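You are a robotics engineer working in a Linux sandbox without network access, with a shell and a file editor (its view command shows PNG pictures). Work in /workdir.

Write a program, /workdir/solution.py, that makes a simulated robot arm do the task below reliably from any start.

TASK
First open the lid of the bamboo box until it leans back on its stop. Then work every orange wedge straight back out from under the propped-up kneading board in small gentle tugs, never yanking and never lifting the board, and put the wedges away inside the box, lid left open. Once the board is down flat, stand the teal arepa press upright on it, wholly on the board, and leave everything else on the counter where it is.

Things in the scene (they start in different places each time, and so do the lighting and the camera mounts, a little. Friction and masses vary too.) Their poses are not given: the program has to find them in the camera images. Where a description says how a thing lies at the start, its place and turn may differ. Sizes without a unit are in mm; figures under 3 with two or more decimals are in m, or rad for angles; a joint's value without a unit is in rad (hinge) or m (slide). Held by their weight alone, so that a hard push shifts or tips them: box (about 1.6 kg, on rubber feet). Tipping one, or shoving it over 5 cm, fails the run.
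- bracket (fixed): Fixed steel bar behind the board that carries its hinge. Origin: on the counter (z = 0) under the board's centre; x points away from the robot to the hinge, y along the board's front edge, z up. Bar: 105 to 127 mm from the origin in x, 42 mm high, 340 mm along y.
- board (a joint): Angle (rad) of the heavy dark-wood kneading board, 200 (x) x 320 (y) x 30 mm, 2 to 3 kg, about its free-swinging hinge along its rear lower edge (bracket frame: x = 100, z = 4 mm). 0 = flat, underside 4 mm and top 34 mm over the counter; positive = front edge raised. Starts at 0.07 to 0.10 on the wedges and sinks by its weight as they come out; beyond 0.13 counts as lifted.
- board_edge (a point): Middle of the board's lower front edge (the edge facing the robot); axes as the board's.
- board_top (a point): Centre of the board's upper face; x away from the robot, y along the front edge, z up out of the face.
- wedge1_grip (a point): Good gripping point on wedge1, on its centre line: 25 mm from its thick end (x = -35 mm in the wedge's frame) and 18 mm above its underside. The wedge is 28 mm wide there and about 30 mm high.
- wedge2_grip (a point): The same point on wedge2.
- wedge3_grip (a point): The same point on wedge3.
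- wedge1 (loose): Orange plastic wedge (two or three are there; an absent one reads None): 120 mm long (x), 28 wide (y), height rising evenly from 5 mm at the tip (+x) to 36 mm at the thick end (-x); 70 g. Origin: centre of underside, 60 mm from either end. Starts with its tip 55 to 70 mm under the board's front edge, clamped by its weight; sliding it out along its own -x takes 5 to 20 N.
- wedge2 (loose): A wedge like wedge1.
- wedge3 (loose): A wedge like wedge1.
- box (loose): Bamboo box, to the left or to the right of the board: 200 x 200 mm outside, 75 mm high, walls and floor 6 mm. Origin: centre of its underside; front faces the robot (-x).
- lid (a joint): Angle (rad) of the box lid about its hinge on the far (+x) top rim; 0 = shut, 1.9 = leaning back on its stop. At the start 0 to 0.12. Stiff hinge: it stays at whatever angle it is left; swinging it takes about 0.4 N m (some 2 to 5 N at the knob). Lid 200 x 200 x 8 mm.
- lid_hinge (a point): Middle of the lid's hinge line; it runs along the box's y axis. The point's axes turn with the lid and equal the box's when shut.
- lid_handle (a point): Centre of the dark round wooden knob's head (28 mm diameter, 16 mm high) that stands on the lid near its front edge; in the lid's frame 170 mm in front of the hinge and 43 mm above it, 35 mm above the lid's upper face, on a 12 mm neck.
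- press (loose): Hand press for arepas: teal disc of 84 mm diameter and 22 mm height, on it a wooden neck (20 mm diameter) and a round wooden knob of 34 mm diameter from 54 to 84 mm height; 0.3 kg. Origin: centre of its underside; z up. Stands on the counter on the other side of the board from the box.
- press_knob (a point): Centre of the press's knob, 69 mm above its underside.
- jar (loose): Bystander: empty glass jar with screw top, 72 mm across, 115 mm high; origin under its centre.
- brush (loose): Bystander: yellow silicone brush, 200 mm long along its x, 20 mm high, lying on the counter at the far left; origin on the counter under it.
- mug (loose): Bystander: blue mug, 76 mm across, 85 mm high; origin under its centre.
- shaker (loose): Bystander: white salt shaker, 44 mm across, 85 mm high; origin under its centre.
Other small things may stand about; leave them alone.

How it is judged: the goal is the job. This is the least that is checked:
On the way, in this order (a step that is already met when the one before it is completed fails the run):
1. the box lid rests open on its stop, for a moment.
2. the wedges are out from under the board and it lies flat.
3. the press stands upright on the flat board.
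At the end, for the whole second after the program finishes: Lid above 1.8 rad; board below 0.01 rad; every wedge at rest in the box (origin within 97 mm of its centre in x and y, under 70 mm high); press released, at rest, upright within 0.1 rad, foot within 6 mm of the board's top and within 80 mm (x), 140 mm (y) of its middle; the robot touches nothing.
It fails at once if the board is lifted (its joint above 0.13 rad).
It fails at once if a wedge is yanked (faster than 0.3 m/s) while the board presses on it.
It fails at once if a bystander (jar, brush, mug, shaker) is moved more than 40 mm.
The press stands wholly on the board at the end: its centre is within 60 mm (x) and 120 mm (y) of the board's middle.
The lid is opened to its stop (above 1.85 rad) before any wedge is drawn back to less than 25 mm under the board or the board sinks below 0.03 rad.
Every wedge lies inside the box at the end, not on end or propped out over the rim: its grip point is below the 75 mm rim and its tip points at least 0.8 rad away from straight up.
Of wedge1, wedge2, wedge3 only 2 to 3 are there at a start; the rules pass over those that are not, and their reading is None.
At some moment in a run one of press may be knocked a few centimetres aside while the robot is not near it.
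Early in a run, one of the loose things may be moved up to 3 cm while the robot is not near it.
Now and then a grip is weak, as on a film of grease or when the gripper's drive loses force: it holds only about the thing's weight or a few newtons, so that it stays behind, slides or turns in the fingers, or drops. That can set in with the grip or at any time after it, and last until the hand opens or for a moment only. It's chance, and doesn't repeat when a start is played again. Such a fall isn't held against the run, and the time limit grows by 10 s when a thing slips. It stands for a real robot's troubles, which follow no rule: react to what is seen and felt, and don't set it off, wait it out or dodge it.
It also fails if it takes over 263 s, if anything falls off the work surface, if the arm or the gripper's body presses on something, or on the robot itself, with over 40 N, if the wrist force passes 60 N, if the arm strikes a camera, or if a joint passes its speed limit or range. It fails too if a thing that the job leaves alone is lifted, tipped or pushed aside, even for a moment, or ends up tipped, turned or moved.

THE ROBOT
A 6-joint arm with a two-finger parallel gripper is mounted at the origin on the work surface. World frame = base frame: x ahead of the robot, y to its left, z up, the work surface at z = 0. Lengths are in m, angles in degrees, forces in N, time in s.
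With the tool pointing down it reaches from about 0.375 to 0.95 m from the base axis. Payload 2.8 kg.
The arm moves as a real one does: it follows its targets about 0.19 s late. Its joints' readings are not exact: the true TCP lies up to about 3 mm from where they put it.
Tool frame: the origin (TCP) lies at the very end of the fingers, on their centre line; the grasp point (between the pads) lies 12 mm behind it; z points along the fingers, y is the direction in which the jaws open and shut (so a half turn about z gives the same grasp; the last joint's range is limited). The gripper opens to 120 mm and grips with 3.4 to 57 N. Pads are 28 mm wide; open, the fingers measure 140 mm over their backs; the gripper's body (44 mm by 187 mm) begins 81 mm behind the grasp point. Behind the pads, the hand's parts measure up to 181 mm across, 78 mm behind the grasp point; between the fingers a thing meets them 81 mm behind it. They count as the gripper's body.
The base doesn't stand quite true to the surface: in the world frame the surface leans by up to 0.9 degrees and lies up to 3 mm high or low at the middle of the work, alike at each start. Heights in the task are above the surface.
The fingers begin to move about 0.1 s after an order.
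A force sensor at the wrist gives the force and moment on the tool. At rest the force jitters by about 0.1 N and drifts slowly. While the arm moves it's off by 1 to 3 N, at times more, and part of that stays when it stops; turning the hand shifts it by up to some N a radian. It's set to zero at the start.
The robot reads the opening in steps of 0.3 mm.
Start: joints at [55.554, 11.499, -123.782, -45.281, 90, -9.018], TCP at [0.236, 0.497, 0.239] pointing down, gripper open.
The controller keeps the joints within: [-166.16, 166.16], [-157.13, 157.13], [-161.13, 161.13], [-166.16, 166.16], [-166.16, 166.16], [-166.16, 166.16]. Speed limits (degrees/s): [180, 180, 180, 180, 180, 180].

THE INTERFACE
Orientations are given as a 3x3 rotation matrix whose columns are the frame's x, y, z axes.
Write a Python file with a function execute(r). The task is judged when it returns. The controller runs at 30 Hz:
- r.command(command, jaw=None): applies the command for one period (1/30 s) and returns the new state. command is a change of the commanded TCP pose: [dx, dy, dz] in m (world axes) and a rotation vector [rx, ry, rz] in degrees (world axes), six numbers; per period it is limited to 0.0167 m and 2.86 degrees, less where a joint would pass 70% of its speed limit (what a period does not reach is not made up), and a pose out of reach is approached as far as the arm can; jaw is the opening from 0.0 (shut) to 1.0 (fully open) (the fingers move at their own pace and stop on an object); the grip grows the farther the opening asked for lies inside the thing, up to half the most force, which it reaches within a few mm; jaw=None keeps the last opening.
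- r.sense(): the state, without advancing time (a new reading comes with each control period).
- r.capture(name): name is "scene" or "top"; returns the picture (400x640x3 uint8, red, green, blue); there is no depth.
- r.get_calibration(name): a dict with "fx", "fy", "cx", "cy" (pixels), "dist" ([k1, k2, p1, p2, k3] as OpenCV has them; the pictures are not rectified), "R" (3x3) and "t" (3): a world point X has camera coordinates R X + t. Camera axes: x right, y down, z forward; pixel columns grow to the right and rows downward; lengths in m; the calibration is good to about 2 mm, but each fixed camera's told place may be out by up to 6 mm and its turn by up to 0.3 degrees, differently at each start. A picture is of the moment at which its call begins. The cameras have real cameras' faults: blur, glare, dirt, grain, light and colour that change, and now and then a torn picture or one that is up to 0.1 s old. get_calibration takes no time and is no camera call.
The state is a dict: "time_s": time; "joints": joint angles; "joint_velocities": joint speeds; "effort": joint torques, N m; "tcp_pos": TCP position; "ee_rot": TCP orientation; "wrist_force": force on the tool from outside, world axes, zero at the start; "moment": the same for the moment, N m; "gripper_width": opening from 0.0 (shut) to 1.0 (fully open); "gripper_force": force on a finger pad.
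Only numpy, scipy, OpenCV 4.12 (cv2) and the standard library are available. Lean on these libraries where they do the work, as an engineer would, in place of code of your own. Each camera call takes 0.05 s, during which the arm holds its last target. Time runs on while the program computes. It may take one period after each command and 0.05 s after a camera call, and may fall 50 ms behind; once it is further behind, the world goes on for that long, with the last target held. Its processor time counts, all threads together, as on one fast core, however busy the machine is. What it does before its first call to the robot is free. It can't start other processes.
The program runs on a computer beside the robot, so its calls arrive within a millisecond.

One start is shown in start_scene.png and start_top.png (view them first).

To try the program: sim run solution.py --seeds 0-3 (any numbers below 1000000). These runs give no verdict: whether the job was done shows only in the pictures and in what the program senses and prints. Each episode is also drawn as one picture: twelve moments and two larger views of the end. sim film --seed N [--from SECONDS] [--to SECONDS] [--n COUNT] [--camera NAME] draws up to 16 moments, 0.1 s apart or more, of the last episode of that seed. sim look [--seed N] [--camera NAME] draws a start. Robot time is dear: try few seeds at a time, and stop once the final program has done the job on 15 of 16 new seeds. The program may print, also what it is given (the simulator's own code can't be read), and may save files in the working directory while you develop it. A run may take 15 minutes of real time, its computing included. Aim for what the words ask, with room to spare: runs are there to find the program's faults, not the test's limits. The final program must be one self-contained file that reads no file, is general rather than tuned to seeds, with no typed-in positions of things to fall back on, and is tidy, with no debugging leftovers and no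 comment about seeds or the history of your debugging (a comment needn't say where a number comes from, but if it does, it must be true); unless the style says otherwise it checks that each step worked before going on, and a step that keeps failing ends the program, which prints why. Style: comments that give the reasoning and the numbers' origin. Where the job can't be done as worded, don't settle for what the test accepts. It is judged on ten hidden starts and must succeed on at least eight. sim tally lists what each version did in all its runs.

View /workdir/start_scene.png

View /workdir/start_top.png

```bash
cd /workdir; ls -la; sim --help; sim run --help; sim look --help; sim film --help; nproc; python3 -c "import cv2,scipy,numpy;print(cv2.__version__,scipy.__version__,numpy.__version__)"; python3 -c "import matplotlib"
```

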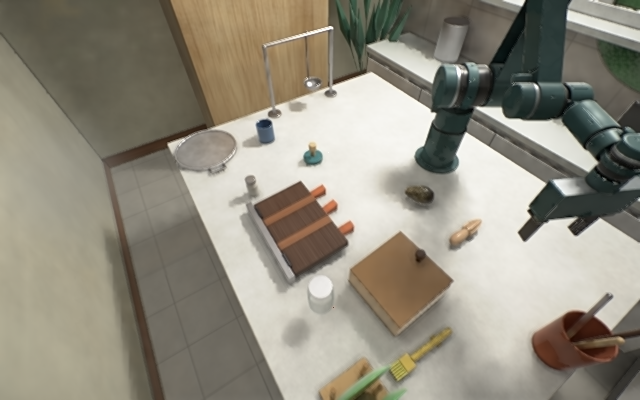

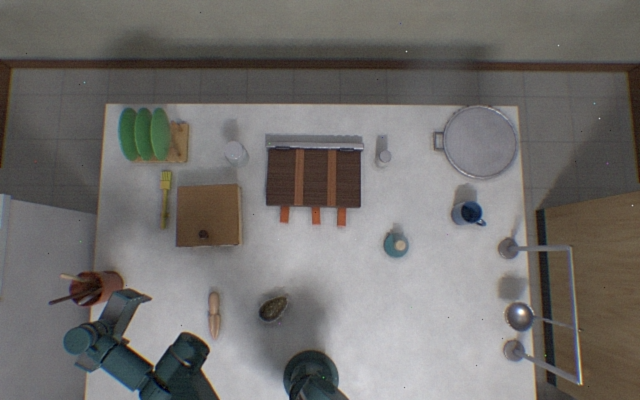

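```text
total 600
drwxr-xr-x  3 agent agent   4096 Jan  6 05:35 .
drwxr-xr-x 23 root  root    4096 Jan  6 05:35 ..
drwxr-xr-x  2 agent agent   4096 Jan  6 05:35 pics
-rw-r--r--  1 agent agent 271433 Jan  1  1970 start_scene.png
-rw-r--r--  1 agent agent 326708 Jan  1  1970 start_top.png
usage: sim [-h] {run,look,film,tally} ...

positional arguments:
  {run,look,film,tally}

options:
  -h, --help            show this help message and exit
usage: sim run [-h] [--seeds SEEDS] [--film] program

positional arguments:
  program

options:
  -h, --help     show this help message and exit
  --seeds SEEDS
  --film
usage: sim look [-h] [--seed SEED] [--camera CAMERA]

options:
  -h, --help       show this help message and exit
  --seed SEED
  --camera CAMERA
usage: sim film [-h] [--seed SEED] [--from START] [--to STOP] [--n N]
                [--camera CAMERA]

options:
  -h, --help       show this help message and exit
  --seed SEED
  --from START
  --to STOP
  --n N
  --camera CAMERA
4
4.12.0 1.16.1 2.3.5
Traceback (most recent call last):
  File "<string>", line 1, in <module>
    import matplotlib
ModuleNotFoundError: No module named 'matplotlib'
```

```bash
cd /workdir; mkdir -p data; cat > probe.py <<'E'
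import numpy as np, pickle, os, time
def execute(r):
    d={'s':r.sense()}
    for c in('top','scene'):
        d[c]=[r.capture(c) for i in range(7)]
        d['c'+c]=r.get_calibration(c)
    tag='%.6f'%d['ctop']['t'][0]
    print(tag, d['s'], d['ctop'], d['cscene'])
    pickle.dump(d,open('data/p_%s.pkl'%tag,'wb'))
E
time sim run probe.py --seeds 0-7; ls data pics; sim look --seed 10; sim tally
```

```text
seed 0: ran (2.0 s)
  peaks (forces smoothed over 0.04 s; joint_speed as a share of its limit): {'wrist_N': 1.13, 'joint_speed': 0.01}
  printed:
    -0.001801 {'time_s': 0.0, 'joints': array([  55.54738004,   11.78821563, -124.16449366,  -45.00466146,
             89.99700853,   -9.02170516]), 'joint_velocities': array([-0.00601599,  0.76253868, -1.3459958 ,  0.86104868, -0.15334216,
            0.00879373]), 'effort': array([ 3.13348046e-01, -2.31789842e+01,  1.50266176e+01, -3.81670998e+00,
            1.22467820e-02,  1.36861779e-02]), 'tcp_pos': array([0.23336801, 0.49255667, 0.23178131]), 'ee_rot': array([[ 0.42934592,  0.90309206, -0.00931731],
           [ 0.90299213, -0.42943948, -0.01367311],
           [-0.0163493 , -0.00254297, -0.99986311]]), 'wrist_force': array([0., 0., 0.]), 'moment': array([-3.60222632e-05, -5.06844752e-04,  3.06595662e-04]), 'gripper_force': 0.0, 'gripper_width': 1.0001332445036641} {'fx': 393.66, 'fy': 392.64, 'cx': 311.07, 'cy': 201.75, 'dist': array([-0.05142,  0.05377, -0.00019,  0.00067, -0.01749]), 'R': array([[-7.33301890e-03, -9.99972354e-01, -1.23228433e-03],
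           [-9.90107209e-01,  7.43334298e-03, -1.40115878e-01],
           [ 1.40121165e-01,  1.92621216e-04, -9.90134345e-01]]), 't': array([-0.00180059,  0.59388282,  1.25811614])} {'fx': 290.55555555555554, 'fy': 290.55555555555554, 'cx': 319.77777777777777, 'cy': 199.77777777777777, 'dist': array([0., 0., 0., 0., 0.]), 'R': array([[-0.86932537,  0.49423815, -0.00143192],
           [ 0.39593802,  0.6946834 , -0.60053981],
           [-0.29581496, -0.52263144, -0.79959358]]), 't': array([ 0.4905869 , -0.17397486,  1.23243558])}
seed 1: ran (2.0 s)
  peaks (forces smoothed over 0.04 s; joint_speed as a share of its limit): {'wrist_N': 1.13, 'joint_speed': 0.01}
  printed:
    0.021149 {'time_s': 0.0, 'joints': array([  55.54894416,   11.78964907, -124.16667498,  -45.00621837,
             89.99745037,   -9.01756796]), 'joint_velocities': array([-0.10043791,  0.82909955, -1.32585723,  0.91219344,  0.10940458,
            0.12793251]), 'effort': array([  0.32074257, -23.22369887,  15.04349446,  -3.81164599,
             0.04992765,   0.03180075]), 'tcp_pos': array([0.23334444, 0.49255155, 0.23175594]), 'ee_rot': array([[ 0.42938616,  0.90307266, -0.00934361],
           [ 0.90297237, -0.4294802 , -0.01369861],
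           [-0.01638374, -0.00255503, -0.99986251]]), 'wrist_force': array([0., 0., 0.]), 'moment': array([0.00587462, 0.00391619, 0.00221362]), 'gripper_force': 0.0, 'gripper_width': 1.0001332445036641} {'fx': 393.66, 'fy': 392.64, 'cx': 311.07, 'cy': 201.75, 'dist': array([-0.05142,  0.05377, -0.00019,  0.00067, -0.01749]), 'R': array([[-0.01994802, -0.99977761, -0.0068415 ],
           [-0.98872753,  0.02074224, -0.14828226],
           [ 0.14839119,  0.00380644, -0.98892141]]), 't': array([0.02114939, 0.58957323, 1.27636346])} {'fx': 290.55555555555554, 'fy': 290.55555555555554, 'cx': 319.77777777777777, 'cy': 199.77777777777777, 'dist': array([0., 0., 0., 0., 0.]), 'R': array([[-0.85356627,  0.52096685, -0.00426196],
           [ 0.41924815,  0.6820052 , -0.59924944],
           [-0.30928242, -0.51328593, -0.80055102]]), 't': array([ 0.47927909, -0.19837527,  1.19930835])}
seed 2: ran (2.0 s)
  peaks (forces smoothed over 0.04 s; joint_speed as a share of its limit): {'wrist_N': 1.13, 'joint_speed': 0.01}
  printed:
    -0.014942 {'time_s': 0.0, 'joints': array([  55.55104947,   11.78970261, -124.16566899,  -45.00480731,
             89.99574864,   -9.01631311]), 'joint_velocities': array([-0.11746516,  0.74384969, -1.12243014,  0.9671408 ,  0.04324377,
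           -0.0916062 ]), 'effort': array([ 3.13470544e-01, -2.32537566e+01,  1.50252850e+01, -3.81738976e+00,
            1.53408866e-02, -2.45162986e-02]), 'tcp_pos': array([0.23333383, 0.49255844, 0.23175856]), 'ee_rot': array([[ 0.42937264,  0.9030793 , -0.00932315],
           [ 0.90297857, -0.42946641, -0.01372236],
           [-0.01639636, -0.0025266 , -0.99986238]]), 'wrist_force': array([0., 0., 0.]), 'moment': array([-9.01820650e-05,  8.53453777e-04,  6.43583905e-04]), 'gripper_force': 0.0, 'gripper_width': 1.0001332445036641} {'fx': 393.66, 'fy': 392.64, 'cx': 311.07, 'cy': 201.75, 'dist': array([-0.05142,  0.05377, -0.00019,  0.00067, -0.01749]), 'R': array([[ 0.01422554, -0.99965103,  0.02225873],
           [-0.98939463, -0.01729085, -0.14421958],
           [ 0.14455412, -0.01997107, -0.98929534]]), 't': array([-0.01494243,  0.59683573,  1.28260598])} {'fx': 290.55555555555554, 'fy': 290.55555555555554, 'cx': 319.77777777777777, 'cy': 199.77777777777777, 'dist': array([0., 0., 0., 0., 0.]), 'R': array([[-0.85973189,  0.51013097, -0.02504916],
           [ 0.41518582,  0.66947277, -0.61597641],
           [-0.29745891, -0.53997462, -0.78736624]]), 't': array([ 0.50809038, -0.1845909 ,  1.23026191])}
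seed 3: ran (2.0 s)
  peaks (forces smoothed over 0.04 s; joint_speed as a share of its limit): {'wrist_N': 1.13, 'joint_speed': 0.01}
  printed:
    0.006878 {'time_s': 0.0, 'joints': array([  55.54953246,   11.78942118, -124.16723123,  -45.00498507,
             89.99955552,   -9.01839211]), 'joint_velocities': array([-0.13995153,  0.87325183, -1.19431645,  0.99432087, -0.06646498,
           -0.05954137]), 'effort': array([ 2.84930677e-01, -2.33042565e+01,  1.50176029e+01, -3.77913385e+00,
            3.14319178e-02, -4.84352907e-03]), 'tcp_pos': array([0.23332657, 0.49255087, 0.23174947]), 'ee_rot': array([[ 0.4293637 ,  0.90308286, -0.00938919],
           [ 0.90298267, -0.4294585 , -0.0137004 ],
           [-0.01640486, -0.00259582, -0.99986206]]), 'wrist_force': array([0., 0., 0.]), 'moment': array([-0.00462476,  0.00072436,  0.00352557]), 'gripper_force': 0.0, 'gripper_width': 1.0001332445036641} {'fx': 393.66, 'fy': 392.64, 'cx': 311.07, 'cy': 201.75, 'dist': array([-0.05142,  0.05377, -0.00019,  0.00067, -0.01749]), 'R': array([[ 0.02340577, -0.99968374, -0.00919708],
           [-0.9929258 , -0.02217439, -0.11664752],
           [ 0.11640669,  0.01186225, -0.99313079]]), 't': array([0.00687804, 0.57367403, 1.29824132])} {'fx': 290.55555555555554, 'fy': 290.55555555555554, 'cx': 319.77777777777777, 'cy': 199.77777777777777, 'dist': array([0., 0., 0., 0., 0.]), 'R': array([[-0.86008195,  0.50994483, -0.0146733 ],
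           [ 0.41289711,  0.67893072, -0.60709888],
           [-0.29962478, -0.52821336, -0.7944908 ]]), 't': array([ 0.50670677, -0.18372693,  1.22470702])}
seed 4: ran (2.0 s)
  peaks (forces smoothed over 0.04 s; joint_speed as a share of its limit): {'wrist_N': 1.13, 'joint_speed': 0.01}
  printed:
    0.007223 {'time_s': 0.0, 'joints': array([  55.54931277,   11.78971493, -124.16611068,  -45.00373089,
             89.99777665,   -9.01849873]), 'joint_velocities': array([-0.08921794,  0.83736297, -1.24809671,  0.85692823, -0.10251193,
            0.04127329]), 'effort': array([ 3.07523774e-01, -2.32802138e+01,  1.50174502e+01, -3.80386732e+00,
           -1.51544259e-02, -1.86133435e-02]), 'tcp_pos': array([0.23333694, 0.49254915, 0.23175127]), 'ee_rot': array([[ 0.42936536,  0.90308229, -0.00936786],
           [ 0.90298165, -0.42945988, -0.01372408],
           [-0.01641709, -0.00256636, -0.99986194]]), 'wrist_force': array([0., 0., 0.]), 'moment': array([ 0.0008204 , -0.00153441,  0.00718031]), 'gripper_force': 0.0, 'gripper_width': 1.0001332445036641} {'fx': 393.66, 'fy': 392.64, 'cx': 311.07, 'cy': 201.75, 'dist': array([-0.05142,  0.05377, -0.00019,  0.00067, -0.01749]), 'R': array([[ 0.01211484, -0.99980547, -0.01556476],
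           [-0.98852504, -0.00963132, -0.15074974],
           [ 0.15057051,  0.01721247, -0.98844942]]), 't': array([0.00722337, 0.59433216, 1.27821243])} {'fx': 290.55555555555554, 'fy': 290.55555555555554, 'cx': 319.77777777777777, 'cy': 199.77777777777777, 'dist': array([0., 0., 0., 0., 0.]), 'R': array([[-0.84391616,  0.53632313, -0.01276771],
           [ 0.42790075,  0.6585749 , -0.61901539],
           [-0.32358378, -0.5278604 , -0.78527507]]), 't': array([ 0.46180538, -0.19178725,  1.24977442])}
seed 5: ran (2.0 s)
  peaks (forces smoothed over 0.04 s; joint_speed as a share of its limit): {'wrist_N': 1.13, 'joint_speed': 0.01}
  printed:
    0.005641 {'time_s': 0.0, 'joints': array([  55.54965029,   11.78805642, -124.16651738,  -45.00737033,
             89.99807378,   -9.02046408]), 'joint_velocities': array([-0.03719245,  0.94913316, -1.27582708,  0.79600786,  0.00259115,
            0.00664689]), 'effort': array([ 3.10896673e-01, -2.33427105e+01,  1.49832960e+01, -3.78815072e+00,
           -2.43064673e-02,  1.59217750e-02]), 'tcp_pos': array([0.23334132, 0.49256334, 0.23177608]), 'ee_rot': array([[ 0.42932986,  0.90309963, -0.00932377],
           [ 0.90300008, -0.42942347, -0.01365081],
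           [-0.01633189, -0.00255866, -0.99986335]]), 'wrist_force': array([0., 0., 0.]), 'moment': array([-0.00691026, -0.00243042, -0.00058954]), 'gripper_force': 0.0, 'gripper_width': 1.0001332445036641} {'fx': 393.66, 'fy': 392.64, 'cx': 311.07, 'cy': 201.75, 'dist': array([-0.05142,  0.05377, -0.00019,  0.00067, -0.01749]), 'R': array([[-0.01630724, -0.9997879 ,  0.01257897],
           [-0.99058101,  0.0144439 , -0.13616397],
           [ 0.1359534 , -0.01468095, -0.99060645]]), 't': array([0.00564119, 0.58256902, 1.27371644])} {'fx': 290.55555555555554, 'fy': 290.55555555555554, 'cx': 319.77777777777777, 'cy': 199.77777777777777, 'dist': array([0., 0., 0., 0., 0.]), 'R': array([[-0.88601038,  0.46362184,  0.00635526],
           [ 0.36494726,  0.70576076, -0.60721927],
           [-0.28600541, -0.53568324, -0.79450889]]), 't': array([ 0.52555602, -0.1495614 ,  1.21048974])}
seed 6: ran (2.0 s)
  peaks (forces smoothed over 0.04 s; joint_speed as a share of its limit): {'wrist_N': 1.13, 'joint_speed': 0.01}
  printed:
    -0.016294 {'time_s': 0.0, 'joints': array([  55.54723953,   11.78779951, -124.16657388,  -45.00565609,
             89.99522884,   -9.01658308]), 'joint_velocities': array([-0.14810894,  0.92275226, -1.19920013,  0.84614716, -0.08323461,
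            0.05145987]), 'effort': array([ 2.96920416e-01, -2.32838129e+01,  1.50230289e+01, -3.77191211e+00,
            4.79750467e-02,  1.52942713e-02]), 'tcp_pos': array([0.23336772, 0.49254073, 0.23177219]), 'ee_rot': array([[ 0.42942871,  0.90305289, -0.00929834],
           [ 0.90295246, -0.42952202, -0.01370029],
           [-0.01636593, -0.00251266, -0.99986291]]), 'wrist_force': array([0., 0., 0.]), 'moment': array([ 0.00085471, -0.00462446,  0.00318873]), 'gripper_force': 0.0, 'gripper_width': 1.0001332445036641} {'fx': 393.66, 'fy': 392.64, 'cx': 311.07, 'cy': 201.75, 'dist': array([-0.05142,  0.05377, -0.00019,  0.00067, -0.01749]), 'R': array([[ 1.26622328e-02, -9.99919673e-01,  5.62402913e-04],
           [-9.92028086e-01, -1.26328206e-02, -1.25382172e-01],
           [ 1.25379205e-01,  1.02969876e-03, -9.92108358e-01]]), 't': array([-0.01629414,  0.59605162,  1.27901875])} {'fx': 290.55555555555554, 'fy': 290.55555555555554, 'cx': 319.77777777777777, 'cy': 199.77777777777777, 'dist': array([0., 0., 0., 0., 0.]), 'R': array([[-0.86204364,  0.50675326, -0.00904945],
           [ 0.41165573,  0.68963302, -0.59577333],
           [-0.29566928, -0.51730787, -0.80310164]]), 't': array([ 0.48887293, -0.19023238,  1.22416409])}
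seed 7: ran (2.0 s)
  peaks (forces smoothed over 0.04 s; joint_speed as a share of its limit): {'wrist_N': 1.13, 'joint_speed': 0.01}
  printed:
    0.001523 {'time_s': 0.0, 'joints': array([  55.54781267,   11.78976827, -124.16690715,  -45.00797099,
             89.99778926,   -9.01995757]), 'joint_velocities': array([-0.12874308,  0.81018778, -1.20204477,  0.93017289,  0.07372809,
           -0.07013274]), 'effort': array([ 3.06638351e-01, -2.32453675e+01,  1.49953904e+01, -3.73939256e+00,
           -1.07872535e-02, -4.73748385e-02]), 'tcp_pos': array([0.23335593, 0.49255202, 0.23175898]), 'ee_rot': array([[ 0.42936656,  0.90308207, -0.00933493],
           [ 0.90298215, -0.42946041, -0.01367492],
           [-0.01635856, -0.00255772, -0.99986292]]), 'wrist_force': array([0., 0., 0.]), 'moment': array([ 0.00544957, -0.00189949, -0.00503161]), 'gripper_force': 0.0, 'gripper_width': 1.0001332445036641} {'fx': 393.66, 'fy': 392.64, 'cx': 311.07, 'cy': 201.75, 'dist': array([-0.05142,  0.05377, -0.00019,  0.00067, -0.01749]), 'R': array([[ 0.02982298, -0.9994589 , -0.013874  ],
           [-0.98795133, -0.02736509, -0.15232639],
           [ 0.1518643 ,  0.01824966, -0.98823286]]), 't': array([0.00152272, 0.58924499, 1.25877759])} {'fx': 290.55555555555554, 'fy': 290.55555555555554, 'cx': 319.77777777777777, 'cy': 199.77777777777777, 'dist': array([0., 0., 0., 0., 0.]), 'R': array([[-0.86573443,  0.49996174, -0.02328413],
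           [ 0.40717778,  0.67649079, -0.61365012],
           [-0.29105008, -0.54073881, -0.78923468]]), 't': array([ 0.50682655, -0.17289914,  1.1869987 ])}
8 run
data:
p_-0.001801.pkl
p_-0.014942.pkl
p_-0.016294.pkl
p_0.001523.pkl
p_0.005641.pkl
p_0.006878.pkl
p_0.007223.pkl
p_0.021149.pkl

pics:
picture: /workdir/pics/look_1.png
version 1, probe.py: 8 runs, on seeds 0-7; peak wrist force 1 N, highest fall 0 mm, largest shift of a thing to be left alone 0 mm
The program as it stands hasn't run.

real	0m27.948s
user	0m0.031s
sys	0m0.004s
```

```bash
cd /workdir; i=0; for t in -0.001801 0.021149 -0.014942 0.006878 0.007223 0.005641 -0.016294 0.001523; do mv data/p_$t.pkl data/s$i.pkl; i=$((i+1)); done
cat > v.py <<'E'
import pickle,numpy as np,cv2
for c,(x0,x1,y0,y1) in (('top',(110,530,100,340)),('scene',(170,510,100,370))):
    T=[]
    for i in range(8):
        d=pickle.load(open(f'data/s{i}.pkl','rb'))
        im=np.median(d[c],0).astype(np.uint8)[y0:y1,x0:x1,::-1]
        T.append(cv2.resize(im,None,fx=2,fy=2,interpolation=cv2.INTER_CUBIC))
    cv2.imwrite(f'pics/{c}.png',np.vstack([np.hstack(T[i:i+2]) for i in range(0,8,2)]))
E
python3 v.py
```

View /workdir/pics/top.png

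View /workdir/pics/scene.png

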